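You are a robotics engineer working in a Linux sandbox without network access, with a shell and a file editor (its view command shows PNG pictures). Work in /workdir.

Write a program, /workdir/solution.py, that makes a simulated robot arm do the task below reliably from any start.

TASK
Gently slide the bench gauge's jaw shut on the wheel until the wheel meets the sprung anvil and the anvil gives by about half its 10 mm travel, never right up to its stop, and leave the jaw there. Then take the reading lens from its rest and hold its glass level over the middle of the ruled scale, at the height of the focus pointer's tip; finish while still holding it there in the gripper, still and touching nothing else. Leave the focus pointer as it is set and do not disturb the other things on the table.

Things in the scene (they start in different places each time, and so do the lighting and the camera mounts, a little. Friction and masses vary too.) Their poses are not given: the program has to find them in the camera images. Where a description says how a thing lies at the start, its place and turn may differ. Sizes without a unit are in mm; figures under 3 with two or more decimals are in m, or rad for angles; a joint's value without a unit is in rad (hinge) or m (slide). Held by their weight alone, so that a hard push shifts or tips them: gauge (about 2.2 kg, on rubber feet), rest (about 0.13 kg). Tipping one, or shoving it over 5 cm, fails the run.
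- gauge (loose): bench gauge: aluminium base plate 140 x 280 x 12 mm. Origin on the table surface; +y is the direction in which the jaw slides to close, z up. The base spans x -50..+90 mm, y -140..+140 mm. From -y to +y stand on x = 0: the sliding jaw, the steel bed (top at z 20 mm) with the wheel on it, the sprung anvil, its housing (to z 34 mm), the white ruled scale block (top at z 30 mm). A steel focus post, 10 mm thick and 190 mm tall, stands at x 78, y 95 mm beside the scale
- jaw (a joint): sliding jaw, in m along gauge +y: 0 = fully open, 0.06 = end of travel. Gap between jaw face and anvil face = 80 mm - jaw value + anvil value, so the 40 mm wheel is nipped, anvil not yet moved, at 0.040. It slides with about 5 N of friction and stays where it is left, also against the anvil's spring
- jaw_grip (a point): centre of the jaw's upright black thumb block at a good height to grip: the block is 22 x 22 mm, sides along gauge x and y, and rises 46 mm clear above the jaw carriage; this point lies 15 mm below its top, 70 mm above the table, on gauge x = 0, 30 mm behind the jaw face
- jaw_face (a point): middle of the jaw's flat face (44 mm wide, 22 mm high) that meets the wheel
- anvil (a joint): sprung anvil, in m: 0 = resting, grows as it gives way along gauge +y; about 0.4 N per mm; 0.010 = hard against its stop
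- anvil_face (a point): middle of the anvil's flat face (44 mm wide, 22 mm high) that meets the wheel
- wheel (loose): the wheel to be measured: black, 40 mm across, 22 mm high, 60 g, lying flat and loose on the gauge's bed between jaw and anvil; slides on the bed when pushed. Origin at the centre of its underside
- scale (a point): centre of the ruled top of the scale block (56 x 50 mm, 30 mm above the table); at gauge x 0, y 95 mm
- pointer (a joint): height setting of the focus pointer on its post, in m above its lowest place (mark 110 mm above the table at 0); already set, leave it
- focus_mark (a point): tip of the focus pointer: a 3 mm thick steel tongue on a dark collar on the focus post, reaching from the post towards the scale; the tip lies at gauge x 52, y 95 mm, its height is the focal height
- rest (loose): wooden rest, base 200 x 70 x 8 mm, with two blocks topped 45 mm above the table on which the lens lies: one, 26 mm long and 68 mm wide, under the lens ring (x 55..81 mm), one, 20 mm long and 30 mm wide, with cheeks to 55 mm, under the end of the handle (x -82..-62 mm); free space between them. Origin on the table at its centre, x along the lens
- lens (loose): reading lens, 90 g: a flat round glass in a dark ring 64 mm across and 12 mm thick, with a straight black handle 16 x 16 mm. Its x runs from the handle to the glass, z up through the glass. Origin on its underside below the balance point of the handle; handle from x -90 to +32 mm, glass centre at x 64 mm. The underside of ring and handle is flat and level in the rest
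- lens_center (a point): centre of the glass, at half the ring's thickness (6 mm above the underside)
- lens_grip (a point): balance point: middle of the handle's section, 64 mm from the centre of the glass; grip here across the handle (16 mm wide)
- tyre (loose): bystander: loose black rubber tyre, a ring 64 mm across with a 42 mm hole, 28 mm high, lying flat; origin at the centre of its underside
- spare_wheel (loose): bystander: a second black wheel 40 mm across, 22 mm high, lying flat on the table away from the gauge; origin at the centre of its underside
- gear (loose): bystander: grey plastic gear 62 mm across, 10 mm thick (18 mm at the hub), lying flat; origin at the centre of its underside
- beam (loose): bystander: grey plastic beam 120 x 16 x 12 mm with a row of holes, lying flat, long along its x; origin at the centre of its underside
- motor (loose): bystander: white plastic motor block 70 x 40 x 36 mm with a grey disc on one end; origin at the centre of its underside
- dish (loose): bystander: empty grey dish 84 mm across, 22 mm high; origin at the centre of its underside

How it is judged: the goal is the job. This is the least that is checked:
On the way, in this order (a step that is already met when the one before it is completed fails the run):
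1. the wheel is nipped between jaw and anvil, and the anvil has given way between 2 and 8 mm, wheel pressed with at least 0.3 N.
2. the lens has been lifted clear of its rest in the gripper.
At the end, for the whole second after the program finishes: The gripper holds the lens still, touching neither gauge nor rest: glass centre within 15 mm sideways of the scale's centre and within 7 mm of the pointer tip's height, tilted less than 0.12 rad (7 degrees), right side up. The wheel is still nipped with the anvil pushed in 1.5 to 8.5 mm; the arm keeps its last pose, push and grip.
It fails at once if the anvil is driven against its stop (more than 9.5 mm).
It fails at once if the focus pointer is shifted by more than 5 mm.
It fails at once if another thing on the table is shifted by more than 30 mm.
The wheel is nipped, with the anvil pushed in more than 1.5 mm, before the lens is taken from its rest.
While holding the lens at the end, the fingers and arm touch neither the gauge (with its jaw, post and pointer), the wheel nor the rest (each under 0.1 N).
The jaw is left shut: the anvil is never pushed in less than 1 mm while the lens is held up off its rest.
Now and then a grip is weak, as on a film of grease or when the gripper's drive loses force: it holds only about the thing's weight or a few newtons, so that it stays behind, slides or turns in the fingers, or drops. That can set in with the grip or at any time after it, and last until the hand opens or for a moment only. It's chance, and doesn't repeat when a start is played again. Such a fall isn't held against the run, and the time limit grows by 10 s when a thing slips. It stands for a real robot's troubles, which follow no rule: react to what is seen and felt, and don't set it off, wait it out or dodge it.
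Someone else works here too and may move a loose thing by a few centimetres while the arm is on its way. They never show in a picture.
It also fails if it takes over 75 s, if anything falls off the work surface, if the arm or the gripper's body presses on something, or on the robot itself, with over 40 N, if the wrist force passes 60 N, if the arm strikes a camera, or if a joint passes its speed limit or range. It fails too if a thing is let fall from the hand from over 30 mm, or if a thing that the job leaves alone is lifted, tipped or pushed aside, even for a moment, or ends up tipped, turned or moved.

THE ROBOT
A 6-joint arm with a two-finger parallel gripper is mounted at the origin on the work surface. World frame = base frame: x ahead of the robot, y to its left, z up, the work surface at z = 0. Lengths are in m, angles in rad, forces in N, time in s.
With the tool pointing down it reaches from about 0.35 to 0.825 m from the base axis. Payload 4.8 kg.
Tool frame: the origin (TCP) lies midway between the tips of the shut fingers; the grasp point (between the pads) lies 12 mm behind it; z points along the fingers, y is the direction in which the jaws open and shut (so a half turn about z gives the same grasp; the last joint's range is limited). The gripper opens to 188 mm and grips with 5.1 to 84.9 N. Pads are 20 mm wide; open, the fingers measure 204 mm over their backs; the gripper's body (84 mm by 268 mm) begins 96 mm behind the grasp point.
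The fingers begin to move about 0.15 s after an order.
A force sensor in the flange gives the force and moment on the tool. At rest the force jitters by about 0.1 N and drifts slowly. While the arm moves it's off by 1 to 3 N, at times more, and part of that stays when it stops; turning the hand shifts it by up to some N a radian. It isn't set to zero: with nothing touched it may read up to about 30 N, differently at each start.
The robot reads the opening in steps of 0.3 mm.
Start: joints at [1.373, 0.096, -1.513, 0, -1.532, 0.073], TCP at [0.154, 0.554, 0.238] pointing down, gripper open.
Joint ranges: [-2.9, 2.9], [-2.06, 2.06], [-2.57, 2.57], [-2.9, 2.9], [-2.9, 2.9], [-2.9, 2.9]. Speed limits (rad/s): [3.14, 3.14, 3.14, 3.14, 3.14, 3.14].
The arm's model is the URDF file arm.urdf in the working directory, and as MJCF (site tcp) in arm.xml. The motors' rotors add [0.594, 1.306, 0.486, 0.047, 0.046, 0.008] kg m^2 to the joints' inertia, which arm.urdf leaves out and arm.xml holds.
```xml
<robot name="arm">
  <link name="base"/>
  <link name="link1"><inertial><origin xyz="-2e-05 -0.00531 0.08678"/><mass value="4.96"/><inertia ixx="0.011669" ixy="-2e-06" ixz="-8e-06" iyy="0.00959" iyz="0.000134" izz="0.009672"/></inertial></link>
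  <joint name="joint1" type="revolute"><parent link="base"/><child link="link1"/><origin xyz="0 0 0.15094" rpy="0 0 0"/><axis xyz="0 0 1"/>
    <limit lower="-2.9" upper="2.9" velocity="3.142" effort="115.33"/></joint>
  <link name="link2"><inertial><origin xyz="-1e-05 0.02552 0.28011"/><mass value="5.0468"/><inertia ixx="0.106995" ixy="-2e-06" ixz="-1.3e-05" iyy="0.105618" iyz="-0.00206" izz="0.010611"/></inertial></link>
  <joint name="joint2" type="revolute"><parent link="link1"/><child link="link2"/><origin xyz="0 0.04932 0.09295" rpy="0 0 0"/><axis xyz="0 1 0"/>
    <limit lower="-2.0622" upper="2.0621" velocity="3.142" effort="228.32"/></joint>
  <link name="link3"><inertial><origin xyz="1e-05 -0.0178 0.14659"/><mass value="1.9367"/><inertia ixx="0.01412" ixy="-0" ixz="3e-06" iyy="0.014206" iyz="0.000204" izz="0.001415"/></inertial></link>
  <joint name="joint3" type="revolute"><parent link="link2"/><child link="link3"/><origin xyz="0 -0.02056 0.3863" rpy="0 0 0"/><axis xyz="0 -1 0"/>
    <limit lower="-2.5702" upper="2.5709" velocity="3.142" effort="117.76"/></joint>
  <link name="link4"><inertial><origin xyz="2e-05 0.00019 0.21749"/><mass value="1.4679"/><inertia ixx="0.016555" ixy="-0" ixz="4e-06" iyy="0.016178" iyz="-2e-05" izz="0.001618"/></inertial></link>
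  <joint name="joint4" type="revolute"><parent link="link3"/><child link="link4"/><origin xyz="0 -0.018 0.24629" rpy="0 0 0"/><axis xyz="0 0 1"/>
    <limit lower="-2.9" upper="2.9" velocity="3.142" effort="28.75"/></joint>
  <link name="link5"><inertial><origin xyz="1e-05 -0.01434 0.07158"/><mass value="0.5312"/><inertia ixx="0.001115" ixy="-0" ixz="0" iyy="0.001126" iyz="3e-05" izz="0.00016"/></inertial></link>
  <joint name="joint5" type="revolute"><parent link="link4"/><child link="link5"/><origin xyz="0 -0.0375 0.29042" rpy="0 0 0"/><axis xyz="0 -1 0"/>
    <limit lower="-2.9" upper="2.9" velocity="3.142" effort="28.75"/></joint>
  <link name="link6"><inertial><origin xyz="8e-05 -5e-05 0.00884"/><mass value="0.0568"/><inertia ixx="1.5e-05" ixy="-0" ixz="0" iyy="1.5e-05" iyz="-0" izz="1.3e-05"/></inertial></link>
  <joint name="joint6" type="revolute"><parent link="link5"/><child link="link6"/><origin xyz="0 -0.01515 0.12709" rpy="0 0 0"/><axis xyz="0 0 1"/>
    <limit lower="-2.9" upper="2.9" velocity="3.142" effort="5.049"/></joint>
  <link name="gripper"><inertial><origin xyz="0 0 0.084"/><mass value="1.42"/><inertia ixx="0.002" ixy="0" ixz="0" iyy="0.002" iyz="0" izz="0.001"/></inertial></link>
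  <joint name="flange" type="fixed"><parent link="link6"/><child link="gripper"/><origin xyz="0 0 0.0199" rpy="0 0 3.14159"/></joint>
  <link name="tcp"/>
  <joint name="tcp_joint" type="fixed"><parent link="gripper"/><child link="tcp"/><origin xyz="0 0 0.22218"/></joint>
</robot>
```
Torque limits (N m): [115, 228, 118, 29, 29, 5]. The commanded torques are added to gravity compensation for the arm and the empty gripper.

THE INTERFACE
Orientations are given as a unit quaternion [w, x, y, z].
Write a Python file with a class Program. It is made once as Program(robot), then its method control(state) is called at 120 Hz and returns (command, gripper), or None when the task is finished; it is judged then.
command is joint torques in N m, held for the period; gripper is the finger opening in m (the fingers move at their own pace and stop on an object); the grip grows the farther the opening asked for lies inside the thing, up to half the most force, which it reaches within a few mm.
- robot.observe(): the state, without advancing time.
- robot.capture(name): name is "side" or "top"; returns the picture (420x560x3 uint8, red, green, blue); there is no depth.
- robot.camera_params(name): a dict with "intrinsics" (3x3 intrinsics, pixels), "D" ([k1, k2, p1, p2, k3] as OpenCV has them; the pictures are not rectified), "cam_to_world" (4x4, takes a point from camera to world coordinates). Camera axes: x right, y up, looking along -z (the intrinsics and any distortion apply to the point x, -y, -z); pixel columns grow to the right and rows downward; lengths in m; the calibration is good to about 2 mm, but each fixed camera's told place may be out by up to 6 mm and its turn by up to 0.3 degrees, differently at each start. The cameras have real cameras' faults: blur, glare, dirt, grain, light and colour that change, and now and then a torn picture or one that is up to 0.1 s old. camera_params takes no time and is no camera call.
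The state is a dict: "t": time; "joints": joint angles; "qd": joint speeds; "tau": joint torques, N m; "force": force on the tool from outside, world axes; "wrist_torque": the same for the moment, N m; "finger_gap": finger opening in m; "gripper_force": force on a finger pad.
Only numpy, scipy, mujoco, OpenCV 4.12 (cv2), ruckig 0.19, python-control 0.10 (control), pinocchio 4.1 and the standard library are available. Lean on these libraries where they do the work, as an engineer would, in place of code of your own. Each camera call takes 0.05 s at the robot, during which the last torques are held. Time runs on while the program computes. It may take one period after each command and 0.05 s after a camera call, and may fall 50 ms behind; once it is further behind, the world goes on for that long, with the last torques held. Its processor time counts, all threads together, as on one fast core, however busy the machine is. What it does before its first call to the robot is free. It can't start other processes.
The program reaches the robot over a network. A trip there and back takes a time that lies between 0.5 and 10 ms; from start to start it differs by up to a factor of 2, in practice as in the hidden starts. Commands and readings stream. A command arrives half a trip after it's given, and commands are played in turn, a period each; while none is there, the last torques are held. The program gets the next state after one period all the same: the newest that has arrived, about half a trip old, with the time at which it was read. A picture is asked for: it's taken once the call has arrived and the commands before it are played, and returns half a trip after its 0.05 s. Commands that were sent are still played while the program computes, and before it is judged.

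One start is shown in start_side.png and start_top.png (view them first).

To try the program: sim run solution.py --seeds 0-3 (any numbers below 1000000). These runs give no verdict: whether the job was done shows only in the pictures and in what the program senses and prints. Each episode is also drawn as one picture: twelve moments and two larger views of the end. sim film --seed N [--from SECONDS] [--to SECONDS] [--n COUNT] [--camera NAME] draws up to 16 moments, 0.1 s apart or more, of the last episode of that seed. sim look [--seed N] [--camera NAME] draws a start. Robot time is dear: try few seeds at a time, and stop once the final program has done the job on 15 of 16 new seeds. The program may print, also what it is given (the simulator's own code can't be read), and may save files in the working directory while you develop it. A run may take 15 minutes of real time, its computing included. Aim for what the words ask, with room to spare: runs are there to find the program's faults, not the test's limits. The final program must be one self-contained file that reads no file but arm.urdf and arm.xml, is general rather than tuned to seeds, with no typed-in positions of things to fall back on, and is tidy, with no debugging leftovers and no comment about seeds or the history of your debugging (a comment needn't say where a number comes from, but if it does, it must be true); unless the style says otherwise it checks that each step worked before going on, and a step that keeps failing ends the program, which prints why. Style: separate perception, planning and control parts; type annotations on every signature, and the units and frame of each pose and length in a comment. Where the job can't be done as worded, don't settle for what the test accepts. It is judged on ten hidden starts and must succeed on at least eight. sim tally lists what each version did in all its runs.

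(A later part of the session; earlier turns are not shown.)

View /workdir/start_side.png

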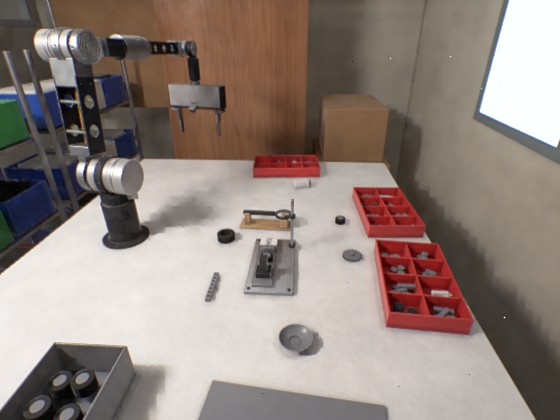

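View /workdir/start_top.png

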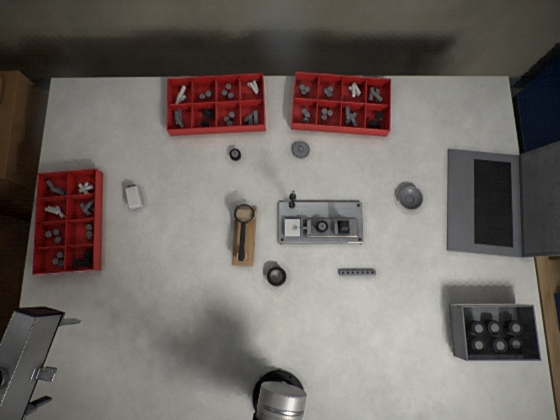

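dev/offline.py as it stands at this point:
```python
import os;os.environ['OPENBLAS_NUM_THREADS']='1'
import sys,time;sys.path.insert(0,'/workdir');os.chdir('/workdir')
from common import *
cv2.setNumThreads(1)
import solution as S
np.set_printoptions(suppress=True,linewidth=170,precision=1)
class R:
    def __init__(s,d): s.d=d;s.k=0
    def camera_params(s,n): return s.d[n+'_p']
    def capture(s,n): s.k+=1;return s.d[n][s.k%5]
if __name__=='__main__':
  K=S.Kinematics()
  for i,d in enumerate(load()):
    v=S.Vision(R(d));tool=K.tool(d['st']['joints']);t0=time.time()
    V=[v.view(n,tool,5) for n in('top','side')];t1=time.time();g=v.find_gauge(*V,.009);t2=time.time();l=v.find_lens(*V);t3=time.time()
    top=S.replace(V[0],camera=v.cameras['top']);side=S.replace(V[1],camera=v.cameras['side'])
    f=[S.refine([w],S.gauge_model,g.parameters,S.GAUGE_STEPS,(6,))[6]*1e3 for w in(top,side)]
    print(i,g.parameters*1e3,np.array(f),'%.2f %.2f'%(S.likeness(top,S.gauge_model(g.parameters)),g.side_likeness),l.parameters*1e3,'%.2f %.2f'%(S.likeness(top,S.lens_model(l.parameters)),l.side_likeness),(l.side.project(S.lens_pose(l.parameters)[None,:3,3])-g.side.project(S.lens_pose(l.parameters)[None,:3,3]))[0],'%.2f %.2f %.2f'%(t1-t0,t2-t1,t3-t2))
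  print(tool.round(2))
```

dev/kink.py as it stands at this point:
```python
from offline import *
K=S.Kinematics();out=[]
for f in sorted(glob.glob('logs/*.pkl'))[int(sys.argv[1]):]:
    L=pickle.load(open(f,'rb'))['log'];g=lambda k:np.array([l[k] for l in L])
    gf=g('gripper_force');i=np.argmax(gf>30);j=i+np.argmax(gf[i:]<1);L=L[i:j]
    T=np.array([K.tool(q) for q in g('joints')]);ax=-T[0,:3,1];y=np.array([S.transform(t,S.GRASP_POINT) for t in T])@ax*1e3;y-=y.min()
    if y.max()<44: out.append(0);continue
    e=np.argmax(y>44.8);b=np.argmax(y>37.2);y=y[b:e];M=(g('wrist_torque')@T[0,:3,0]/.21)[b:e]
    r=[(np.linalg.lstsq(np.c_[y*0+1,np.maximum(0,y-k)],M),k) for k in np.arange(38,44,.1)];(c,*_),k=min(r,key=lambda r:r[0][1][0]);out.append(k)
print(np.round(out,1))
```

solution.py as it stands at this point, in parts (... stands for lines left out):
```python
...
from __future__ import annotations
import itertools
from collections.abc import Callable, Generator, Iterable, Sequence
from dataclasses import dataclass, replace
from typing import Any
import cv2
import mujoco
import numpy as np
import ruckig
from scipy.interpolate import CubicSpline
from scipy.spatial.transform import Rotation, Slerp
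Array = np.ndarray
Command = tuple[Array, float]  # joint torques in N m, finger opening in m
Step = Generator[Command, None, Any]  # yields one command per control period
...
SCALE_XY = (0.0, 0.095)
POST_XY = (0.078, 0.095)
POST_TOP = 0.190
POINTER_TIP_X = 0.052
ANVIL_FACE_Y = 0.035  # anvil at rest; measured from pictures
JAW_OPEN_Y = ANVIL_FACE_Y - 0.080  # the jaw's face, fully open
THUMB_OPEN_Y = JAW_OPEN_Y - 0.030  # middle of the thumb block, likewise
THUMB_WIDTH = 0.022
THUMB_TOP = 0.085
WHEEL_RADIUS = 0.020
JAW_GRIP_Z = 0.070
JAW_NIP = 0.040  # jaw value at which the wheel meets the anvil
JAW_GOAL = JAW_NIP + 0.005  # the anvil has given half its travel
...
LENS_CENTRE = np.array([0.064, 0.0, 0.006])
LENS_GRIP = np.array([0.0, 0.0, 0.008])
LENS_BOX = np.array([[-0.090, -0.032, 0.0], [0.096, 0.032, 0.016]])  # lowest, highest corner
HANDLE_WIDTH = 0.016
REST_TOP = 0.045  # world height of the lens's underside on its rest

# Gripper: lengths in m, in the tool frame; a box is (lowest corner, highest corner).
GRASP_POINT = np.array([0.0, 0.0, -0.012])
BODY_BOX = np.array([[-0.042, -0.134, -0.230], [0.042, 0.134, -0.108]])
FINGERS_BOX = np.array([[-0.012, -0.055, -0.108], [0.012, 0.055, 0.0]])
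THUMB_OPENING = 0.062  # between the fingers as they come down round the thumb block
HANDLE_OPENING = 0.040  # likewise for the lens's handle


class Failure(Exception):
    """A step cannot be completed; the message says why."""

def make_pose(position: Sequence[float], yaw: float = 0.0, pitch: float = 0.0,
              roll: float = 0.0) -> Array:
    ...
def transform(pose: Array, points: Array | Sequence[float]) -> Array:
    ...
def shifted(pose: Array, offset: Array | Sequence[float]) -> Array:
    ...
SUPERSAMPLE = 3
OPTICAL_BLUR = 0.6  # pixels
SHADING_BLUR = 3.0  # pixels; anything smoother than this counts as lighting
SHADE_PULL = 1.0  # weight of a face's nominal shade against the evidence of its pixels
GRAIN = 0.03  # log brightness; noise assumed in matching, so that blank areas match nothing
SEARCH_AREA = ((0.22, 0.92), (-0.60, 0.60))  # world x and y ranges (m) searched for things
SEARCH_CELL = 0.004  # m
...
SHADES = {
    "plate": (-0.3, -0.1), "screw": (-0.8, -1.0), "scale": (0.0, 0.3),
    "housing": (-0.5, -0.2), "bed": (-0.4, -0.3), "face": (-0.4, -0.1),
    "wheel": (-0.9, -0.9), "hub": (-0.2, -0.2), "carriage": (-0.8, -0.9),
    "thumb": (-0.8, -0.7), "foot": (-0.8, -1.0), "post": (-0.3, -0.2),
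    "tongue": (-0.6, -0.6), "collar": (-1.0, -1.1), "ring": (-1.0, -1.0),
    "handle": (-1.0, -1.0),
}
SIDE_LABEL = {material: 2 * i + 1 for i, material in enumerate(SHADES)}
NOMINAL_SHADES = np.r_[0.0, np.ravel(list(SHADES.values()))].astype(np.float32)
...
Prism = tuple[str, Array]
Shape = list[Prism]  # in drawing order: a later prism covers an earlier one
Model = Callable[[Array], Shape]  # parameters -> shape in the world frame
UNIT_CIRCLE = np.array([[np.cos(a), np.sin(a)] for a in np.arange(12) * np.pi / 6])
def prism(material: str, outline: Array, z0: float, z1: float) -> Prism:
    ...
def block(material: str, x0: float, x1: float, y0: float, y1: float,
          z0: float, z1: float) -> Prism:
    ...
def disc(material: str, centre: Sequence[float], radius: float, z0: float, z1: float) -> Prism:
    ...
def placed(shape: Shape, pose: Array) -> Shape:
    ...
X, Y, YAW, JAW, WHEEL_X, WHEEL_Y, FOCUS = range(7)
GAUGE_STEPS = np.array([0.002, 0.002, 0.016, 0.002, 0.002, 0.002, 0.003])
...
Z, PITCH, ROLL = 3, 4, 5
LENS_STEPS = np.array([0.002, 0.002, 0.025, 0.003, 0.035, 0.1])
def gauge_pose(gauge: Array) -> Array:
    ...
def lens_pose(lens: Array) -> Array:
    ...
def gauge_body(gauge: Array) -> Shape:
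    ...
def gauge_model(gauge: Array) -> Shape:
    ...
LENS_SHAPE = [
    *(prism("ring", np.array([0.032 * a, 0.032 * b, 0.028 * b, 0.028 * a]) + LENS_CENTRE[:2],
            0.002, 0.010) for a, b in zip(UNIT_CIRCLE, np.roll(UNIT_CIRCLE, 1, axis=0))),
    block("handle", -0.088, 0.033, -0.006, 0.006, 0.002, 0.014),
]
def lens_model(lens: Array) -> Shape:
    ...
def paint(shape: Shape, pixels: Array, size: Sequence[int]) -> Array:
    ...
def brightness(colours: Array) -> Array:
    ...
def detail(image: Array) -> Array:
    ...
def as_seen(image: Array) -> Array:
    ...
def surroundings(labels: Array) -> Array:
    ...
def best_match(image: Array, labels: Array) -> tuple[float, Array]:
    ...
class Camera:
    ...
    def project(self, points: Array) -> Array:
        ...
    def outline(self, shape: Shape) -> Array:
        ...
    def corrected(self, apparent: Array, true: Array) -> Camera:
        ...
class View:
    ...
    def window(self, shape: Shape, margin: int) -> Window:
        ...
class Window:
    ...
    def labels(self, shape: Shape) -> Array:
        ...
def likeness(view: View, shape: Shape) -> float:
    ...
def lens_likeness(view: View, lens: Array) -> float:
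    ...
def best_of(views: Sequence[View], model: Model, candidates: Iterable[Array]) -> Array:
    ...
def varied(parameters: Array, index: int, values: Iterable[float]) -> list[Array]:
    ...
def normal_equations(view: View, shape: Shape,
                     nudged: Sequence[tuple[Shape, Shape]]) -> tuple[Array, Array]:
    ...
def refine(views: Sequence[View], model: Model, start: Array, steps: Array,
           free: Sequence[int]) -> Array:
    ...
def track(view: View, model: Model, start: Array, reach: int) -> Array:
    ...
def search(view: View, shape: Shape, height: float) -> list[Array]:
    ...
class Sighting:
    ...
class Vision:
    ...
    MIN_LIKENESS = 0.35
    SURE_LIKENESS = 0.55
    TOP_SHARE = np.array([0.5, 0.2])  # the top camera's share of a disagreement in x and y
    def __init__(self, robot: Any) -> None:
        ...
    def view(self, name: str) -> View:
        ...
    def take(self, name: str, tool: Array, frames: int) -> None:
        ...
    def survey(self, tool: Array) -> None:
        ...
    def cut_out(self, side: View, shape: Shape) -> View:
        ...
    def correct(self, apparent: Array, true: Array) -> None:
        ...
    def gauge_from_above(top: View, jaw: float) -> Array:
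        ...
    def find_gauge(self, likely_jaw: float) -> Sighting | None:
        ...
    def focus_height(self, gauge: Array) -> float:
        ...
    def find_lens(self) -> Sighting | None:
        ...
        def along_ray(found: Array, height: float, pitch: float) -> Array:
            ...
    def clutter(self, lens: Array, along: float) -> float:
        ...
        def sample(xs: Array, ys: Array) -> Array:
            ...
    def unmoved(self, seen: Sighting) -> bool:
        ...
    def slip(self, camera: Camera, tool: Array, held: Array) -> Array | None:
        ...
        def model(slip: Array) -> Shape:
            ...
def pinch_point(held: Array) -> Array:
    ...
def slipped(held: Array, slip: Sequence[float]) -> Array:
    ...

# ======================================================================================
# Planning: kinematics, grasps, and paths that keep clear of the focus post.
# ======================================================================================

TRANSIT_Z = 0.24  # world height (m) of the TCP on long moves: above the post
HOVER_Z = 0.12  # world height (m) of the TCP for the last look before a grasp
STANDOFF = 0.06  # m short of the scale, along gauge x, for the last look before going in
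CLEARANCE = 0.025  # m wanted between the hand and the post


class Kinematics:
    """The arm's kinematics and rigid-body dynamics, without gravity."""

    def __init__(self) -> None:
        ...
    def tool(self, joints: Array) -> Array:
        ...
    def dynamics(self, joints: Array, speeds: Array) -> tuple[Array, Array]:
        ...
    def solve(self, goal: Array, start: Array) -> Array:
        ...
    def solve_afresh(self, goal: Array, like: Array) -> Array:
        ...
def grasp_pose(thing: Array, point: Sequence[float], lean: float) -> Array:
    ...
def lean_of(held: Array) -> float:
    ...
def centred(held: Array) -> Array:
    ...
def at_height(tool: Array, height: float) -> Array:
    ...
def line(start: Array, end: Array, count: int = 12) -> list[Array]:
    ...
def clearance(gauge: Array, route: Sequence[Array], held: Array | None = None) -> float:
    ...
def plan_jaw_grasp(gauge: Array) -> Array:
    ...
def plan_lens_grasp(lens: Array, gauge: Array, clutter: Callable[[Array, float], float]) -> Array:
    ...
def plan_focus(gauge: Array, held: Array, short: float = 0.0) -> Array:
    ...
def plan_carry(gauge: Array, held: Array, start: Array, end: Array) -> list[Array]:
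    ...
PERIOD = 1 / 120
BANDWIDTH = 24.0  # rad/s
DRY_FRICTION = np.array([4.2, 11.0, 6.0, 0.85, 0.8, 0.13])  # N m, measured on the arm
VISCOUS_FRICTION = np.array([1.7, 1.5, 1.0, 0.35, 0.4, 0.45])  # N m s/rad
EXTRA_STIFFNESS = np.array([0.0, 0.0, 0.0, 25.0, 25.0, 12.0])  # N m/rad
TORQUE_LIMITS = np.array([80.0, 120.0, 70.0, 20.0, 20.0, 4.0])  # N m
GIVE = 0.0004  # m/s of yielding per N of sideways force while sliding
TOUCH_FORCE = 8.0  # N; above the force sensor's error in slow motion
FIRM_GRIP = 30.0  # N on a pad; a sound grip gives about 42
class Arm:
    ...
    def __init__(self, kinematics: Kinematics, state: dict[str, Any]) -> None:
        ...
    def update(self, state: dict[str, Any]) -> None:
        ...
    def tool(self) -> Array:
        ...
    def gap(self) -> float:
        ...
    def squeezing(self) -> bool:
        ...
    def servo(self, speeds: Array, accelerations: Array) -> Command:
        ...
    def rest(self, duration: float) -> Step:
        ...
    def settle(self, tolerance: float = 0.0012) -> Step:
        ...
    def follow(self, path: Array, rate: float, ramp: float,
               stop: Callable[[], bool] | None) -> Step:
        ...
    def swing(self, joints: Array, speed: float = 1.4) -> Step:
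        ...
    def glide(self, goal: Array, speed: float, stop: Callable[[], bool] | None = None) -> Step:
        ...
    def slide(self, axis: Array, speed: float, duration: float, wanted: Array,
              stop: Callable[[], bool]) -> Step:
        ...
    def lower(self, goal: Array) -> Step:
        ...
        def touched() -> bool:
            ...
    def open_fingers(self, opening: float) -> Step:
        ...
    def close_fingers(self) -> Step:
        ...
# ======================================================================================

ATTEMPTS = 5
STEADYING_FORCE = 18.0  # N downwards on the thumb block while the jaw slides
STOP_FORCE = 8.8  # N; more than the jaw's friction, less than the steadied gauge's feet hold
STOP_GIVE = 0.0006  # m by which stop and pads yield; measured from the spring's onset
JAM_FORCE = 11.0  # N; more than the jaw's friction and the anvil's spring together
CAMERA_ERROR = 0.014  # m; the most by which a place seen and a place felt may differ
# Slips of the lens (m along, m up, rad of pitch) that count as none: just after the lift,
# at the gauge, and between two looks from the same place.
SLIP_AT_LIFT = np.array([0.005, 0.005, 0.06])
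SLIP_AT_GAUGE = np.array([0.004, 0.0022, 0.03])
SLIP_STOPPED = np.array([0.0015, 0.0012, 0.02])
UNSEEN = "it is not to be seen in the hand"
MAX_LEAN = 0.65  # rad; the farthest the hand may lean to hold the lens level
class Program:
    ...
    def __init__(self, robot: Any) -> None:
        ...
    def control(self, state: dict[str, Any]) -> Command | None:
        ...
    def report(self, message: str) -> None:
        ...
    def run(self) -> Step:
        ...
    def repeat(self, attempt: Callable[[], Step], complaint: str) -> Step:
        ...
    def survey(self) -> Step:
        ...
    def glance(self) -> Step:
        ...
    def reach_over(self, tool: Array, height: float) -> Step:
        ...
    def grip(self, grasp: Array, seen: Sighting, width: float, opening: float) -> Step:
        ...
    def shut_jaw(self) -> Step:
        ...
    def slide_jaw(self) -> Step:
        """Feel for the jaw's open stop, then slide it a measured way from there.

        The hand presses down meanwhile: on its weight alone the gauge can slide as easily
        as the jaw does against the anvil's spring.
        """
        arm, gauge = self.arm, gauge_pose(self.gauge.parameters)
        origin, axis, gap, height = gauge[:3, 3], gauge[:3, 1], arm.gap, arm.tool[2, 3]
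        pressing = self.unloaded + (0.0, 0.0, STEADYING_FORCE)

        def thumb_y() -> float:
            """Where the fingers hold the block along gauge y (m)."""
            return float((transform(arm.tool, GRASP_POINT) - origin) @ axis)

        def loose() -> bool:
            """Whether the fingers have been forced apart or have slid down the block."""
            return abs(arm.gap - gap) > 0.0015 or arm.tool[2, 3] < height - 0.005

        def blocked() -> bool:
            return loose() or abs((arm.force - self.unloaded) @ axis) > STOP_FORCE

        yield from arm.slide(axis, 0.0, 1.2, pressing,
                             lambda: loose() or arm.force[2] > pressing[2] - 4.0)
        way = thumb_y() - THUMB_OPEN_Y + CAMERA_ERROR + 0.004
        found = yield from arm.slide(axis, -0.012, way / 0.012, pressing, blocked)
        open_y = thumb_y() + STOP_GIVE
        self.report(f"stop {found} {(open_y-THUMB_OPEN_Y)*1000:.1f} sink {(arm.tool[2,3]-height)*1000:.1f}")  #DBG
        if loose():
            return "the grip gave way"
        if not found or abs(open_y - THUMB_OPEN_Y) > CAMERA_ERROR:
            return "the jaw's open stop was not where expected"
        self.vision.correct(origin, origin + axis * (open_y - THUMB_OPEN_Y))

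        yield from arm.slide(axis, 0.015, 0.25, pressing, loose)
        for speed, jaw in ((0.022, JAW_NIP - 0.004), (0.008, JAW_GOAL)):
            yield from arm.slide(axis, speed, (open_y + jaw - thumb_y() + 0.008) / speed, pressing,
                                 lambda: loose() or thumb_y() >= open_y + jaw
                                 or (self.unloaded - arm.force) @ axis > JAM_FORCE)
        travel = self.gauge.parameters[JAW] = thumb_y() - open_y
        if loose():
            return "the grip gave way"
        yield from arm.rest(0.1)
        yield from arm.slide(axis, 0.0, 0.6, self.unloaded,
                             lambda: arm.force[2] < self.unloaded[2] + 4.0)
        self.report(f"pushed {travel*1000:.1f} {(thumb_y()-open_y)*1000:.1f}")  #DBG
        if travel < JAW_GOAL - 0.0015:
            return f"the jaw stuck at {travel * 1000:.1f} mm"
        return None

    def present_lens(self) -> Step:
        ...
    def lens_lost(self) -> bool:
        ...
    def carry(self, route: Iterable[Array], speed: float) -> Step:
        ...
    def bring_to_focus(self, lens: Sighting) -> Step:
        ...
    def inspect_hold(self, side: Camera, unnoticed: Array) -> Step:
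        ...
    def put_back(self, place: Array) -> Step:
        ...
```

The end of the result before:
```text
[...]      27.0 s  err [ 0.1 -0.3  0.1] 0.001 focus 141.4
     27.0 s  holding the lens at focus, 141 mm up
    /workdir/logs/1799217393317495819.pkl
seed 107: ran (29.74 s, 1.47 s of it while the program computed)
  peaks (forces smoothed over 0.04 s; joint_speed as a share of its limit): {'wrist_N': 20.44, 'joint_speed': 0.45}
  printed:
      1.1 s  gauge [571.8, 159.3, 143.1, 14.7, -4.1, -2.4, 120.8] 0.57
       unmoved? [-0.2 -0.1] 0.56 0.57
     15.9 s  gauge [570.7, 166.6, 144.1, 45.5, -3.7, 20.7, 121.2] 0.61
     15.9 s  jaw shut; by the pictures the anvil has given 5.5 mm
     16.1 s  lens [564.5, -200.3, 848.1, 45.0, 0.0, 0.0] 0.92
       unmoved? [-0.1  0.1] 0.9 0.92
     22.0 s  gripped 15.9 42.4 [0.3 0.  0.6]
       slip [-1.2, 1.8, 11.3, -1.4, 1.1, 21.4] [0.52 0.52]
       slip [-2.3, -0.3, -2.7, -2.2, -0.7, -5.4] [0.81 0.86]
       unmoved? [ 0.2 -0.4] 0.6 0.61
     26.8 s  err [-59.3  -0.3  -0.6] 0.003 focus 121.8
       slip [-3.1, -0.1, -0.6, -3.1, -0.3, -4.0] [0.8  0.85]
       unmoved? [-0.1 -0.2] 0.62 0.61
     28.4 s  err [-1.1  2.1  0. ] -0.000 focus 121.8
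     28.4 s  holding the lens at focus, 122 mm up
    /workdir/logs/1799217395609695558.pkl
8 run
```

```bash
cd /workdir; sed -i 's/^CAMERA_ERROR = 0.014/CAMERA_ERROR = 0.018/; s/^THUMB_OPENING = 0.062/THUMB_OPENING = 0.074/; s/CAMERA_ERROR + 0.004/CAMERA_ERROR + 0.003/' solution.py
cat > dev/plan.py <<'E'
from offline import *
from collections import Counter
K=S.Kinematics();rng=np.random.default_rng(0);q0=np.array([1.373,.096,-1.513,0,-1.532,.073]);C=Counter();worst=[];Q=[]
def rect(x0,x1,y0,y1,p): return S.transform(p,[[x0,y0,0],[x1,y0,0],[x1,y1,0],[x0,y1,0]])[:,:2].astype(np.float32)
n=0
while n<400:
    sg=rng.choice([-1,1]);g=np.array([rng.uniform(.43,.63),sg*rng.uniform(.05,.33),rng.uniform(-.35,.35),.01,0,0,rng.uniform(.11,.165)])
    l=np.array([rng.uniform(.45,.67),-sg*rng.uniform(.07,.31),rng.uniform(-1,1),.045,0,0])
    if cv2.intersectConvexConvex(rect(-.06,.1,-.15,.15,S.gauge_pose(g)),rect(-.1,.1,-.035,.035,S.lens_pose(l)))[0]>0: continue
    n+=1
    try:
        j=S.plan_jaw_grasp(g);q=K.solve_afresh(S.at_height(j,.24),q0);q=K.solve(j,q);Q.append(q)
        cj=S.clearance(g,[S.at_height(j,.24),j,S.shifted(j,S.gauge_pose(g)[:3,1]*.04)][:2]);g[3]=.045
        t=S.plan_lens_grasp(l,g,None);h=np.linalg.inv(t)@S.lens_pose(l);q=K.solve(t,K.solve_afresh(S.at_height(t,.24),q0));Q.append(q)
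        up=S.shifted(t,(0,0,.025));so=S.plan_focus(g,h,S.STANDOFF);r=S.plan_carry(g,h,up,so);full=[t,up,*r,S.plan_focus(g,h)]
        for a,b in zip(full,full[1:]):
            for p in S.line(a,b,8): q=K.solve(p,q);Q.append(q)
        C[round(S.lean_of(h),2),len(r),round(r[0][2,3],2)==.24]+=1
        worst.append((S.clearance(g,[S.at_height(t,.24),t]),S.clearance(g,[t,up,*r],h),S.clearance(g,full[-2:],h),min(np.hypot(*p[:2,3]) for p in full)))
    except S.Failure as e: C[str(e)[:30]]+=1
print(C);print(np.percentile(worst,[0,1,5,50],axis=0)*1e3);print(np.min(Q,0),np.max(Q,0))
for f in sorted(glob.glob('logs/*.pkl'))[-8:]:
    L=pickle.load(open(f,'rb'))['log'];P=np.array([K.tool(l['joints'])[:3,3] for l in L[-4:]]);print('end speed mm/s',np.linalg.norm(P[-1]-P[-2])*120e3,np.round([l['t'] for l in L[-4:]],2))
E
python dev/plan.py; python dev/kink.py -8
```

```text
Counter({(0.0, 2, np.False_): 360, (0.0, 3, np.False_): 26, (0.0, 3, np.True_): 8, (0.15, 3, np.False_): 3, (0.3, 2, np.False_): 1, (0.45, 2, np.False_): 1, 'the arm cannot reach [0.4 0.2 ': 1})
[[ 26.8  25.   20.  299.5]
 [ 31.8  26.4  20.  315.3]
 [ 61.3  28.6  20.  332.6]
 [208.7  52.7  20.  458.5]]
[-0.7 -0.7 -2.5 -0.5 -1.7 -1.4] [ 1.   0.6 -1.2  0.2 -0.5  1.5]
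end speed mm/s 11.552723928357288 [26.8 26.8 26.8 26.8]
end speed mm/s 5.785823562604021 [27.1 27.1 27.1 27.1]
end speed mm/s 2.6847144446457407 [27.5 27.5 27.5 27.5]
end speed mm/s 5.022495544253714 [27.5 27.5 27.5 27.5]
end speed mm/s 3.060195421577148 [26.9 26.9 27.  27. ]
end speed mm/s 5.44958013841026 [28.4 28.4 28.4 28.4]
end speed mm/s 8.261133071516506 [28.1 28.1 28.1 28.1]
end speed mm/s 7.513056993078459 [30.1 30.1 30.2 30.2]
[38.  38.  40.6 40.6 38.  38.  38.  38. ]
```

```bash
cd /workdir; sed -i 's/y>37.2/y>38.3/; s/np.arange(38,44,.1)/np.arange(39,44,.1)/; s/y>44.8/y>45.3/' dev/kink.py; python dev/kink.py -8
cat > dev/st.py <<'E'
from offline import *
K=S.Kinematics()
for f in sorted(glob.glob('logs/*.pkl'))[-8:]:
    L=pickle.load(open(f,'rb'))['log'];t=np.array([l['t'] for l in L]);P=np.array([K.tool(l['joints'])[:3,3] for l in L[-60:]])*1e3
    print([(round(float(t[-1]-t[-k]),2),round(float(np.linalg.norm(P[-1]-P[-k])),2)) for k in(4,6,10,20)])
E
python dev/st.py; sed -i 's/^STANDOFF = 0.06/STANDOFF = 0.05/' solution.py; cp solution.py dev/solution_dbg.py; sed -i '/#DBG$/d' solution.py; awk 'length>100{print FILENAME": "FNR}' solution.py; cat solution.py
```

```text
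[41.  40.6 40.3 40.6 40.5 39.6 39.5 40.4]
[(0.03, 0.03), (0.04, 0.08), (0.3, 2.34), (0.38, 0.16)]
[(0.02, 0.05), (0.04, 0.07), (0.23, 0.01), (0.31, 0.03)]
[(0.02, 0.06), (0.04, 0.21), (0.27, 4.19), (0.36, 1.45)]
[(0.02, 0.03), (0.04, 0.03), (0.23, 0.09), (0.32, 0.05)]
[(0.02, 0.06), (0.04, 0.01), (0.27, 0.03), (0.36, 0.06)]
[(0.02, 0.08), (0.04, 0.07), (0.28, 0.54), (0.37, 1.93)]
[(0.02, 0.07), (0.04, 0.05), (0.32, 2.69), (0.41, 0.29)]
[(0.02, 0.03), (0.04, 0.07), (0.29, 0.19), (0.38, 1.39)]
solution.py: 606
solution.py: 1134
solution.py: 1161
solution.py: 1214
"""Nip the wheel in the bench gauge, then hold the reading lens at focus over the scale.

Lengths are in m, angles in rad, forces in N and times in s. A pose is a 4x4 matrix that
takes points from the named thing's frame to the world (base) frame, unless its comment
names another frame. The file has four parts: perception, planning, control and the task.
"""
from __future__ import annotations

import itertools
from collections.abc import Callable, Generator, Iterable, Sequence
from dataclasses import dataclass, replace
from typing import Any

import cv2
import mujoco
import numpy as np
import ruckig
from scipy.interpolate import CubicSpline
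from scipy.spatial.transform import Rotation, Slerp

Array = np.ndarray
Command = tuple[Array, float]  # joint torques in N m, finger opening in m
Step = Generator[Command, None, Any]  # yields one command per control period

# Gauge: lengths in m, in the gauge frame.
SCALE_XY = (0.0, 0.095)
POST_XY = (0.078, 0.095)
POST_TOP = 0.190
POINTER_TIP_X = 0.052
ANVIL_FACE_Y = 0.035  # anvil at rest; measured from pictures
JAW_OPEN_Y = ANVIL_FACE_Y - 0.080  # the jaw's face, fully open
THUMB_OPEN_Y = JAW_OPEN_Y - 0.030  # middle of the thumb block, likewise
THUMB_WIDTH = 0.022
THUMB_TOP = 0.085
WHEEL_RADIUS = 0.020
JAW_GRIP_Z = 0.070
JAW_NIP = 0.040  # jaw value at which the wheel meets the anvil
JAW_GOAL = JAW_NIP + 0.005  # the anvil has given half its travel

# Lens: lengths in m, in the lens frame.
LENS_CENTRE = np.array([0.064, 0.0, 0.006])
LENS_GRIP = np.array([0.0, 0.0, 0.008])
LENS_BOX = np.array([[-0.090, -0.032, 0.0], [0.096, 0.032, 0.016]])  # lowest, highest corner
HANDLE_WIDTH = 0.016
REST_TOP = 0.045  # world height of the lens's underside on its rest

# Gripper: lengths in m, in the tool frame; a box is (lowest corner, highest corner).
GRASP_POINT = np.array([0.0, 0.0, -0.012])
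BODY_BOX = np.array([[-0.042, -0.134, -0.230], [0.042, 0.134, -0.108]])
FINGERS_BOX = np.array([[-0.012, -0.055, -0.108], [0.012, 0.055, 0.0]])
THUMB_OPENING = 0.074  # between the fingers as they come down round the thumb block
HANDLE_OPENING = 0.040  # likewise for the lens's handle


class Failure(Exception):
    """A step cannot be completed; the message says why."""


def make_pose(position: Sequence[float], yaw: float = 0.0, pitch: float = 0.0,
              roll: float = 0.0) -> Array:
    """Pose from a position (m) and turns (rad) about z, the new y, then the new x."""
    pose = np.eye(4)
    pose[:3, :3] = Rotation.from_euler("ZYX", [yaw, pitch, roll]).as_matrix()
    pose[:3, 3] = position
    return pose


def transform(pose: Array, points: Array | Sequence[float]) -> Array:
    """Points (m) of the pose's own frame, expressed in its parent frame."""
    return np.asarray(points) @ pose[:3, :3].T + pose[:3, 3]


def shifted(pose: Array, offset: Array | Sequence[float]) -> Array:
    """The pose moved by an offset (m, world axes)."""
    moved = pose.copy()
    moved[:3, 3] += offset
    return moved


# ======================================================================================
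# Perception: simple solid models are drawn into each camera and fitted to its picture.
# ======================================================================================

SUPERSAMPLE = 3
OPTICAL_BLUR = 0.6  # pixels
SHADING_BLUR = 3.0  # pixels; anything smoother than this counts as lighting
SHADE_PULL = 1.0  # weight of a face's nominal shade against the evidence of its pixels
GRAIN = 0.03  # log brightness; noise assumed in matching, so that blank areas match nothing
SEARCH_AREA = ((0.22, 0.92), (-0.60, 0.60))  # world x and y ranges (m) searched for things
SEARCH_CELL = 0.004  # m

# Rough log brightness of each material's (sides, top) against the table.
SHADES = {
    "plate": (-0.3, -0.1), "screw": (-0.8, -1.0), "scale": (0.0, 0.3),
    "housing": (-0.5, -0.2), "bed": (-0.4, -0.3), "face": (-0.4, -0.1),
    "wheel": (-0.9, -0.9), "hub": (-0.2, -0.2), "carriage": (-0.8, -0.9),
    "thumb": (-0.8, -0.7), "foot": (-0.8, -1.0), "post": (-0.3, -0.2),
    "tongue": (-0.6, -0.6), "collar": (-1.0, -1.1), "ring": (-1.0, -1.0),
    "handle": (-1.0, -1.0),
}
SIDE_LABEL = {material: 2 * i + 1 for i, material in enumerate(SHADES)}
NOMINAL_SHADES = np.r_[0.0, np.ravel(list(SHADES.values()))].astype(np.float32)

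# A convex prism: material, and corners (m), those of the bottom first, then the top's.
Prism = tuple[str, Array]
Shape = list[Prism]  # in drawing order: a later prism covers an earlier one
Model = Callable[[Array], Shape]  # parameters -> shape in the world frame
UNIT_CIRCLE = np.array([[np.cos(a), np.sin(a)] for a in np.arange(12) * np.pi / 6])


def prism(material: str, outline: Array, z0: float, z1: float) -> Prism:
    """Upright prism over an xy outline (m), between two heights (m)."""
    corners = np.empty((2, len(outline), 3))
    corners[:, :, :2] = outline
    corners[0, :, 2], corners[1, :, 2] = z0, z1
    return material, corners.reshape(-1, 3)


def block(material: str, x0: float, x1: float, y0: float, y1: float,
          z0: float, z1: float) -> Prism:
    """Box between the given limits (m)."""
    return prism(material, np.array([[x0, y0], [x1, y0], [x1, y1], [x0, y1]]), z0, z1)


def disc(material: str, centre: Sequence[float], radius: float, z0: float, z1: float) -> Prism:
    """Upright cylinder with the given xy centre, radius and heights (m)."""
    return prism(material, UNIT_CIRCLE * radius + centre, z0, z1)


def placed(shape: Shape, pose: Array) -> Shape:
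    """The shape, given in its own frame, in the world frame."""
    return [(material, transform(pose, corners)) for material, corners in shape]


# Gauge parameters: world x, y (m) and yaw (rad); jaw value (m); wheel x, y (m, gauge
# frame); height of the pointer's tip above the table (m).
X, Y, YAW, JAW, WHEEL_X, WHEEL_Y, FOCUS = range(7)
GAUGE_STEPS = np.array([0.002, 0.002, 0.016, 0.002, 0.002, 0.002, 0.003])
# Lens parameters: world x, y (m) and yaw (rad) as above; height (m), pitch and roll (rad).
Z, PITCH, ROLL = 3, 4, 5
LENS_STEPS = np.array([0.002, 0.002, 0.025, 0.003, 0.035, 0.1])


def gauge_pose(gauge: Array) -> Array:
    """World pose of the gauge with the given parameters."""
    return make_pose((gauge[X], gauge[Y], 0.0), gauge[YAW])


def lens_pose(lens: Array) -> Array:
    """World pose of the lens with the given parameters."""
    return make_pose((lens[X], lens[Y], lens[Z]), lens[YAW], lens[PITCH], lens[ROLL])


def gauge_body(gauge: Array) -> Shape:
    """The gauge and its wheel without the post, in the gauge frame."""
    face = JAW_OPEN_Y + gauge[JAW]
    anvil = ANVIL_FACE_Y + max(0.0, gauge[JAW] - JAW_NIP)
    wheel = gauge[[WHEEL_X, WHEEL_Y]]
    screws = ((-0.038, 0.128), (-0.038, -0.128), (0.078, -0.128))
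    return [
        block("plate", -0.050, 0.090, -0.140, 0.140, 0.0, 0.012),
        *(disc("screw", centre, 0.0037, 0.012, 0.013) for centre in screws),
        block("scale", -0.028, 0.028, 0.070, 0.120, 0.012, 0.030),
        block("housing", -0.027, 0.027, 0.062, 0.070, 0.012, 0.034),
        block("bed", -0.030, 0.030, -0.120, 0.054, 0.012, 0.020),
        disc("foot", POST_XY, 0.010, 0.012, 0.020),
        block("face", -0.022, 0.022, anvil, anvil + 0.010, 0.020, 0.042),
        disc("wheel", wheel, WHEEL_RADIUS, 0.020, 0.042),
        disc("hub", wheel, 0.0125, 0.042, 0.042),
        block("face", -0.022, 0.022, face - 0.012, face, 0.020, 0.042),
        block("carriage", -0.021, 0.021, face - 0.048, face - 0.012, 0.020, 0.039),
        block("thumb", -0.011, 0.011, face - 0.041, face - 0.019, 0.039, THUMB_TOP),
    ]


def gauge_model(gauge: Array) -> Shape:
    """The whole gauge in the world frame."""
    focus = gauge[FOCUS]
    post = [
        disc("post", POST_XY, 0.005, 0.020, focus - 0.006),
        block("tongue", POINTER_TIP_X, 0.070, 0.092, 0.098, focus - 0.0015, focus + 0.0015),
        disc("collar", POST_XY, 0.0095, focus - 0.006, focus + 0.006),
        disc("post", POST_XY, 0.005, focus + 0.006, POST_TOP),
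    ]
    return placed(gauge_body(gauge) + post, gauge_pose(gauge))


# Lens frame. Drawn 2 mm thinner all round, as blur and highlights make it look.
LENS_SHAPE = [
    *(prism("ring", np.array([0.032 * a, 0.032 * b, 0.028 * b, 0.028 * a]) + LENS_CENTRE[:2],
            0.002, 0.010) for a, b in zip(UNIT_CIRCLE, np.roll(UNIT_CIRCLE, 1, axis=0))),
    block("handle", -0.088, 0.033, -0.006, 0.006, 0.002, 0.014),
]


def lens_model(lens: Array) -> Shape:
    """The lens in the world frame."""
    return placed(LENS_SHAPE, lens_pose(lens))


def paint(shape: Shape, pixels: Array, size: Sequence[int]) -> Array:
    """Supersampled picture of face labels, from the pixel position of every corner."""
    labels = np.zeros((size[1] * SUPERSAMPLE, size[0] * SUPERSAMPLE), np.uint8)
    fixed = np.round(((pixels + 0.5) * SUPERSAMPLE - 0.5) * 16).astype(np.int32)
    start = 0
    for material, corners in shape:
        own = fixed[start:start + len(corners)]
        start += len(corners)
        cv2.fillConvexPoly(labels, cv2.convexHull(own), SIDE_LABEL[material], cv2.LINE_8, 4)
        cv2.fillConvexPoly(labels, own[len(own) // 2:], SIDE_LABEL[material] + 1, cv2.LINE_8, 4)
    return labels


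def brightness(colours: Array) -> Array:
    """Log brightness from log RGB; mostly red, in which the rest and the trays are light."""
    return np.log(np.exp(colours) @ np.float32([0.6, 0.3, 0.1]))


def detail(image: Array) -> Array:
    """The image without its smooth shading."""
    return image - cv2.GaussianBlur(image, (15, 15), SHADING_BLUR)


def as_seen(image: Array) -> Array:
    """A supersampled drawing as the camera would show it, without smooth shading."""
    size = (image.shape[1] // SUPERSAMPLE, image.shape[0] // SUPERSAMPLE)
    small = cv2.resize(image, size, interpolation=cv2.INTER_AREA)
    return detail(cv2.GaussianBlur(small, (5, 5), OPTICAL_BLUR))


def surroundings(labels: Array) -> Array:
    """Mask of the camera pixels on or beside a supersampled drawing."""
    covered = (labels[1::SUPERSAMPLE, 1::SUPERSAMPLE] > 0).astype(np.uint8)
    return cv2.dilate(covered, np.ones((5, 5), np.uint8)) > 0


def best_match(image: Array, labels: Array) -> tuple[float, Array]:
    """Best correlation of a supersampled drawing with an image, and its (column, row) there."""
    mask = surroundings(labels).astype(np.float32)
    drawn = as_seen(NOMINAL_SHADES[labels]) * mask
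    energy = cv2.matchTemplate(image ** 2 + GRAIN ** 2, mask, cv2.TM_CCORR)
    match = cv2.matchTemplate(image, drawn, cv2.TM_CCORR) / np.sqrt(energy * (drawn ** 2).sum())
    _, score, _, place = cv2.minMaxLoc(match)
    return score, np.array(place)


@dataclass(frozen=True)
class Camera:
    """A calibrated camera; its pose has OpenCV's axes (x right, y down, z ahead)."""

    intrinsics: Array
    distortion: Array
    pose: Array

    def project(self, points: Array) -> Array:
        """Pixel positions (column, row) of world points (m)."""
        local = (points - self.pose[:3, 3]) @ self.pose[:3, :3]
        return cv2.projectPoints(local.reshape(-1, 1, 3), np.zeros(3), np.zeros(3),
                                 self.intrinsics, self.distortion)[0].reshape(-1, 2)

    def outline(self, shape: Shape) -> Array:
        """Pixel positions of all corners of a shape in the world frame."""
        return self.project(np.vstack([corners for _, corners in shape]))

    def corrected(self, apparent: Array, true: Array) -> Camera:
        """The camera turned so that what it saw at one world xy (m) lies at the other."""
        rays = np.array([[*apparent[:2], 0.04], [*true[:2], 0.04]]) - self.pose[:3, 3]
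        pose = self.pose.copy()
        pose[:3, :3] = Rotation.align_vectors(rays[1], rays[0])[0].as_matrix() @ pose[:3, :3]
        return replace(self, pose=pose)


@dataclass(frozen=True)
class View:
    """A camera's picture (detail of the log brightness) and where the hand doesn't hide it."""

    camera: Camera
    image: Array
    visible: Array

    def window(self, shape: Shape, margin: int) -> Window:
        """The part of the picture around a shape, with a margin in pixels."""
        pixels = self.camera.outline(shape)
        corner = np.floor(pixels.min(axis=0)).astype(int) - margin
        size = np.ceil(pixels.max(axis=0)).astype(int) + margin - corner
        crop = np.array([[1.0, 0.0, -corner[0]], [0.0, 1.0, -corner[1]]])
        image, visible = (cv2.warpAffine(layer, crop, size.tolist(), flags=cv2.INTER_NEAREST)
                          for layer in (self.image, self.visible))
        return Window(self.camera, corner, size, image * visible, visible > 0)


@dataclass(frozen=True)
class Window:
    """A rectangle of a view; corner and size are in pixels (column, row)."""

    camera: Camera
    corner: Array
    size: Array
    image: Array
    visible: Array

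    def labels(self, shape: Shape) -> Array:
        """Supersampled face labels of a shape in the world frame."""
        return paint(shape, self.camera.outline(shape) - self.corner, self.size)


def likeness(view: View, shape: Shape) -> float:
    """Correlation (-1..1) between the picture and the shape drawn in its nominal shades.

    What the hand hides counts as blank, so a mostly hidden shape cannot score well.
    """
    window = view.window(shape, 4)
    labels = window.labels(shape)
    mask = surroundings(labels)
    drawn, seen = as_seen(NOMINAL_SHADES[labels])[mask], window.image[mask]
    return float(drawn @ seen / (np.linalg.norm(drawn) * np.linalg.norm(seen) + 1e-6))


def lens_likeness(view: View, lens: Array) -> float:
    """The lesser likeness of ring and handle: a bar or a tyre alone is not the lens."""
    *ring, handle = lens_model(lens)
    return min(likeness(view, ring), likeness(view, [handle]))


def best_of(views: Sequence[View], model: Model, candidates: Iterable[Array]) -> Array:
    """The parameters, among the candidates, that look most like the pictures."""
    return max(candidates, key=lambda p: sum(likeness(view, model(p)) for view in views))


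def varied(parameters: Array, index: int, values: Iterable[float]) -> list[Array]:
    """Copies of the parameters with one of them set to each value in turn."""
    return [np.r_[parameters[:index], value, parameters[index + 1:]] for value in values]


def normal_equations(view: View, shape: Shape,
                     nudged: Sequence[tuple[Shape, Shape]]) -> tuple[Array, Array]:
< truncated lines 350-919 >
... without one.
        """
        before = self.force.copy()

        def touched() -> bool:
            return bool(np.linalg.norm(self.force - before) > TOUCH_FORCE)

        if ((yield from self.glide(shifted(goal, (0.0, 0.0, 0.012)), 0.08, touched))
                or (yield from self.glide(goal, 0.03, touched))):
            short = np.linalg.norm((self.tool - goal)[:3, 3])
            yield from self.glide(shifted(self.tool, (0.0, 0.0, 0.002)), 0.02)
            return float(short)
        yield from self.settle()
        return 0.0

    def open_fingers(self, opening: float) -> Step:
        """Open to a gap (m) and wait until the fingers are there."""
        self.opening = opening
        for _ in range(30):
            yield from self.rest(0.05)
            if self.gap > opening - 0.003:
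                return

    def close_fingers(self) -> Step:
        """Close gently, then squeeze with the full force."""
        while self.opening > 0.0:
            self.opening = max(0.0, self.opening - 0.07 * PERIOD)
            yield from self.rest(PERIOD)
        yield from self.rest(0.2)


# ======================================================================================
# The task.
# ======================================================================================

ATTEMPTS = 5
STEADYING_FORCE = 18.0  # N downwards on the thumb block while the jaw slides
STOP_FORCE = 8.8  # N; more than the jaw's friction, less than the steadied gauge's feet hold
STOP_GIVE = 0.0006  # m by which stop and pads yield; measured from the spring's onset
JAM_FORCE = 11.0  # N; more than the jaw's friction and the anvil's spring together
CAMERA_ERROR = 0.018  # m; the most by which a place seen and a place felt may differ
# Slips of the lens (m along, m up, rad of pitch) that count as none: just after the lift,
# at the gauge, and between two looks from the same place.
SLIP_AT_LIFT = np.array([0.005, 0.005, 0.06])
SLIP_AT_GAUGE = np.array([0.004, 0.0022, 0.03])
SLIP_STOPPED = np.array([0.0015, 0.0012, 0.02])
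UNSEEN = "it is not to be seen in the hand"
MAX_LEAN = 0.65  # rad; the farthest the hand may lean to hold the lens level


class Program:
    """Runs the task, one control period per call.

    A step that can be tried again returns what went wrong, or None if it worked.
    """

    def __init__(self, robot: Any) -> None:
        self.kinematics = Kinematics()
        self.arm = Arm(self.kinematics, robot.observe())
        self.vision = Vision(robot)
        self.lookout = self.arm.target.copy()  # joint angles that leave both views clear
        self.gauge: Sighting | None = None
        self.unloaded = self.arm.force.copy()  # N, force reading just before the latest grip
        self.held = np.eye(4)  # pose of the lens in the tool frame, once it is gripped
        self.steps = self.run()

    def control(self, state: dict[str, Any]) -> Command | None:
        """The command for this period, or None once the task has ended."""
        self.arm.update(state)
        try:
            return next(self.steps, None)
        except Failure as failure:
            self.report(f"giving up: {failure}")
            return None

    def report(self, message: str) -> None:
        """Print a message with the time."""
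        print(f"{self.arm.state['t']:5.1f} s  {message}")

    def run(self) -> Step:
        """The whole job."""
        yield from self.survey()
        yield from self.repeat(self.shut_jaw, "the jaw could not be shut on the wheel")
        yield from self.repeat(self.present_lens, "the lens could not be held at focus")

    def repeat(self, attempt: Callable[[], Step], complaint: str) -> Step:
        """Try a step until it works, looking afresh after each miss."""
        for _ in range(ATTEMPTS):
            trouble = yield from attempt()
            if trouble is None:
                return
            self.report(trouble)
            yield from self.survey()
        raise Failure(complaint)

    def survey(self) -> Step:
        """Swing out of the cameras' way, take both views and locate the gauge in them."""
        arm = self.arm
        if np.abs(arm.target - self.lookout).max() > 0.05:
            yield from arm.glide(at_height(arm.tool, TRANSIT_Z), 0.25)
            yield from arm.swing(self.lookout)
        jaw = 0.009 if self.gauge is None else self.gauge.parameters[JAW]
        for _ in range(ATTEMPTS):
            yield from arm.rest(0.05)
            self.vision.survey(arm.tool)
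            self.gauge = self.vision.find_gauge(jaw)
            yield from arm.rest(0.03)
            if self.gauge is not None:
                return
        raise Failure("the gauge is not to be seen")

    def glance(self) -> Step:
        """Pause long enough for no picture to show the arm moving, and take the side view."""
        yield from self.arm.rest(0.1)
        self.vision.take("side", self.arm.tool, 3)

    def reach_over(self, tool: Array, height: float) -> Step:
        """Swing to above a world tool pose and come down to a height (m)."""
        over = self.kinematics.solve_afresh(at_height(tool, TRANSIT_Z), self.lookout)
        yield from self.arm.swing(over)
        yield from self.arm.glide(at_height(tool, height), 0.25)
        yield from self.arm.settle(0.003)

    def grip(self, grasp: Array, seen: Sighting, width: float, opening: float) -> Step:
        """Grip a part `width` (m) wide at a world tool pose, coming down `opening` (m) open."""
        arm = self.arm
        arm.opening = opening
        yield from self.reach_over(grasp, max(HOVER_Z, grasp[2, 3] + 0.04))
        yield from self.glance()
        if not self.vision.unmoved(seen):
            return "it has been moved"
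        yield from arm.rest(0.03)
        if (yield from arm.lower(grasp)) > 0.008:
            return "the hand met something on the way down"
        yield from arm.rest(0.08)
        self.unloaded = arm.force.copy()
        for _ in range(2):
            yield from arm.close_fingers()
            on_target = abs(arm.gap - width) < 0.003
            if on_target and arm.squeezing:
                return None
            yield from arm.open_fingers(opening)
            if not on_target:
                return "the fingers did not close on it alone"
            self.report("the grip is weak")
        return "the grip stays weak"

    def shut_jaw(self) -> Step:
        """Grip the thumb block, slide the jaw shut, and check the result in the pictures."""
        grasp = plan_jaw_grasp(self.gauge.parameters)
        trouble = yield from self.grip(grasp, self.gauge, THUMB_WIDTH, THUMB_OPENING)
        if trouble is None:
            trouble = yield from self.slide_jaw()
            yield from self.arm.open_fingers(THUMB_OPENING)
        if trouble is not None:
            return f"thumb block: {trouble}"
        yield from self.survey()
        jaw, wheel_x, wheel_y = self.gauge.parameters[[JAW, WHEEL_X, WHEEL_Y]]
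        if abs(jaw - JAW_GOAL) > 0.0025:
            return f"the pictures show the jaw at {jaw * 1000:.1f} mm"
        give = jaw - JAW_NIP
        if abs(wheel_x) > 0.02 or abs(wheel_y + WHEEL_RADIUS - ANVIL_FACE_Y - give) > 0.004:
            return "the pictures do not show the wheel between jaw and anvil"
        self.report(f"jaw shut; by the pictures the anvil has given {give * 1000:.1f} mm")
        return None

    def slide_jaw(self) -> Step:
        """Feel for the jaw's open stop, then slide it a measured way from there.

        The hand presses down meanwhile: on its weight alone the gauge can slide as easily
        as the jaw does against the anvil's spring.
        """
        arm, gauge = self.arm, gauge_pose(self.gauge.parameters)
        origin, axis, gap, height = gauge[:3, 3], gauge[:3, 1], arm.gap, arm.tool[2, 3]
        pressing = self.unloaded + (0.0, 0.0, STEADYING_FORCE)

        def thumb_y() -> float:
            """Where the fingers hold the block along gauge y (m)."""
            return float((transform(arm.tool, GRASP_POINT) - origin) @ axis)

        def loose() -> bool:
            """Whether the fingers have been forced apart or have slid down the block."""
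            return abs(arm.gap - gap) > 0.0015 or arm.tool[2, 3] < height - 0.005

        def blocked() -> bool:
            return loose() or abs((arm.force - self.unloaded) @ axis) > STOP_FORCE

        yield from arm.slide(axis, 0.0, 1.2, pressing,
                             lambda: loose() or arm.force[2] > pressing[2] - 4.0)
        way = thumb_y() - THUMB_OPEN_Y + CAMERA_ERROR + 0.003
        found = yield from arm.slide(axis, -0.012, way / 0.012, pressing, blocked)
        open_y = thumb_y() + STOP_GIVE
        if loose():
            return "the grip gave way"
        if not found or abs(open_y - THUMB_OPEN_Y) > CAMERA_ERROR:
            return "the jaw's open stop was not where expected"
        self.vision.correct(origin, origin + axis * (open_y - THUMB_OPEN_Y))

        yield from arm.slide(axis, 0.015, 0.25, pressing, loose)
        for speed, jaw in ((0.022, JAW_NIP - 0.004), (0.008, JAW_GOAL)):
            yield from arm.slide(axis, speed, (open_y + jaw - thumb_y() + 0.008) / speed, pressing,
                                 lambda: loose() or thumb_y() >= open_y + jaw
                                 or (self.unloaded - arm.force) @ axis > JAM_FORCE)
        travel = self.gauge.parameters[JAW] = thumb_y() - open_y
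        if loose():
            return "the grip gave way"
        yield from arm.rest(0.1)
        yield from arm.slide(axis, 0.0, 0.6, self.unloaded,
                             lambda: arm.force[2] < self.unloaded[2] + 4.0)
        if travel < JAW_GOAL - 0.0015:
            return f"the jaw stuck at {travel * 1000:.1f} mm"
        return None

    def present_lens(self) -> Step:
        """Pick the lens up and hold it at focus; if the hold fails, put it back."""
        arm = self.arm
        lens = self.vision.find_lens()
        yield from arm.rest(0.03)
        if lens is None:
            return "the lens is not to be seen"
        grasp = plan_lens_grasp(lens.parameters, self.gauge.parameters, self.vision.clutter)
        trouble = yield from self.grip(grasp, lens, HANDLE_WIDTH, HANDLE_OPENING)
        if trouble is not None:
            return f"lens: {trouble}"
        self.held = centred(np.linalg.inv(arm.tool) @ lens_pose(lens.parameters))
        picked_at = arm.tool @ self.held
        trouble = yield from self.bring_to_focus(lens)
        if trouble is None:
            self.report(f"holding the lens at focus, {self.gauge.parameters[FOCUS] * 1000:.0f} mm up")
            return None
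        if not self.lens_lost():
            yield from self.put_back(picked_at)
        yield from arm.open_fingers(HANDLE_OPENING)
        return f"lens: {trouble}"

    def lens_lost(self) -> bool:
        """Whether the fingers have closed past the handle's width."""
        return self.arm.gap < HANDLE_WIDTH / 2

    def carry(self, route: Iterable[Array], speed: float) -> Step:
        """Take the lens through world tool poses at a speed (m/s), stopping if it is lost."""
        for tool in route:
            if (yield from self.arm.glide(tool, speed, self.lens_lost)):
                return
        yield from self.arm.settle(0.002)

    def bring_to_focus(self, lens: Sighting) -> Step:
        """Lift the lens, carry it to before the scale and move it in, checking it each time."""
        arm = self.arm
        yield from self.carry([shifted(arm.tool, (0.0, 0.0, 0.025))], 0.08)
        trouble = yield from self.inspect_hold(lens.side, SLIP_AT_LIFT)
        if trouble not in (None, UNSEEN):  # here the gripper's body may be hiding the ring
            return trouble

        standoff = plan_focus(self.gauge.parameters, self.held, STANDOFF)
        yield from self.carry(plan_carry(self.gauge.parameters, self.held, arm.tool, standoff), 0.22)
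        for _ in range(8):
            if trouble := (yield from self.inspect_hold(self.gauge.side, SLIP_AT_GAUGE)):
                return trouble
            if not self.vision.unmoved(self.gauge):
                self.report("the gauge has been moved")
                yield from self.survey()
                standoff = plan_focus(self.gauge.parameters, self.held, STANDOFF)
                yield from self.reach_over(standoff, standoff[2, 3])
                continue
            if np.linalg.norm((arm.tool - standoff)[:3, 3]) < STANDOFF / 2:
                # With the lens gone from behind it, the pointer is seen at its clearest.
                self.gauge.parameters[FOCUS] = self.vision.focus_height(self.gauge.parameters)
            yield from arm.rest(0.03)
            goal = plan_focus(self.gauge.parameters, self.held)
            error = np.linalg.inv(goal @ self.held) @ arm.tool @ self.held  # lens frame
            offset = transform(error, LENS_CENTRE) - LENS_CENTRE
            if np.all(np.abs(offset) < (0.005, 0.005, 0.002)) and error[2, 2] > np.cos(0.025):
                if arm.squeezing:
                    return None
            else:
                yield from self.carry([goal], 0.08)
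        return "it would not stay at focus"

    def inspect_hold(self, side: Camera, unnoticed: Array) -> Step:
        """Check with this camera how the lens lies in the hand, and update `held`."""
        for tolerance in (unnoticed, SLIP_STOPPED, SLIP_STOPPED):
            if self.lens_lost():
                return "it slipped out of the fingers"
            yield from self.glance()
            slip = self.vision.slip(side, self.arm.tool, self.held)
            yield from self.arm.rest(0.03)
            if slip is None:
                return UNSEEN
            if np.all(np.abs(slip) < tolerance):
                return None if self.arm.squeezing else "the grip has gone weak"
            self.held = slipped(self.held, slip)
            self.report(f"the lens lies {slip[1] * 1000:.1f} mm higher and {slip[2]:.2f} rad "
                        "more nose-down in the hand than expected")
            depth = -transform(self.held, pinch_point(self.held))[2]  # behind the fingertips
            if depth < 0.002 or abs(lean_of(self.held)) > MAX_LEAN:
                return "it has slipped too far in the fingers"
            yield from self.arm.rest(0.2)
        return "it keeps slipping"

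    def put_back(self, place: Array) -> Step:
        """Lay the lens down at a world pose, so that it can be gripped afresh."""
        arm = self.arm
        lean = lean_of(self.held)
        droop = lean - np.clip(lean, -MAX_LEAN, MAX_LEAN)  # what the hand cannot level out
        goal = place @ np.linalg.inv(slipped(self.held, (0.0, -0.001, -droop)))
        if np.linalg.norm((arm.tool - goal)[:2, 3]) > 0.03:
            over = at_height(goal, max(arm.tool[2, 3], HOVER_Z) + 0.1 * abs(np.sin(droop)))
            yield from self.carry(plan_carry(self.gauge.parameters, self.held, arm.tool, over), 0.22)
        if not self.lens_lost():
            yield from arm.lower(goal)
```

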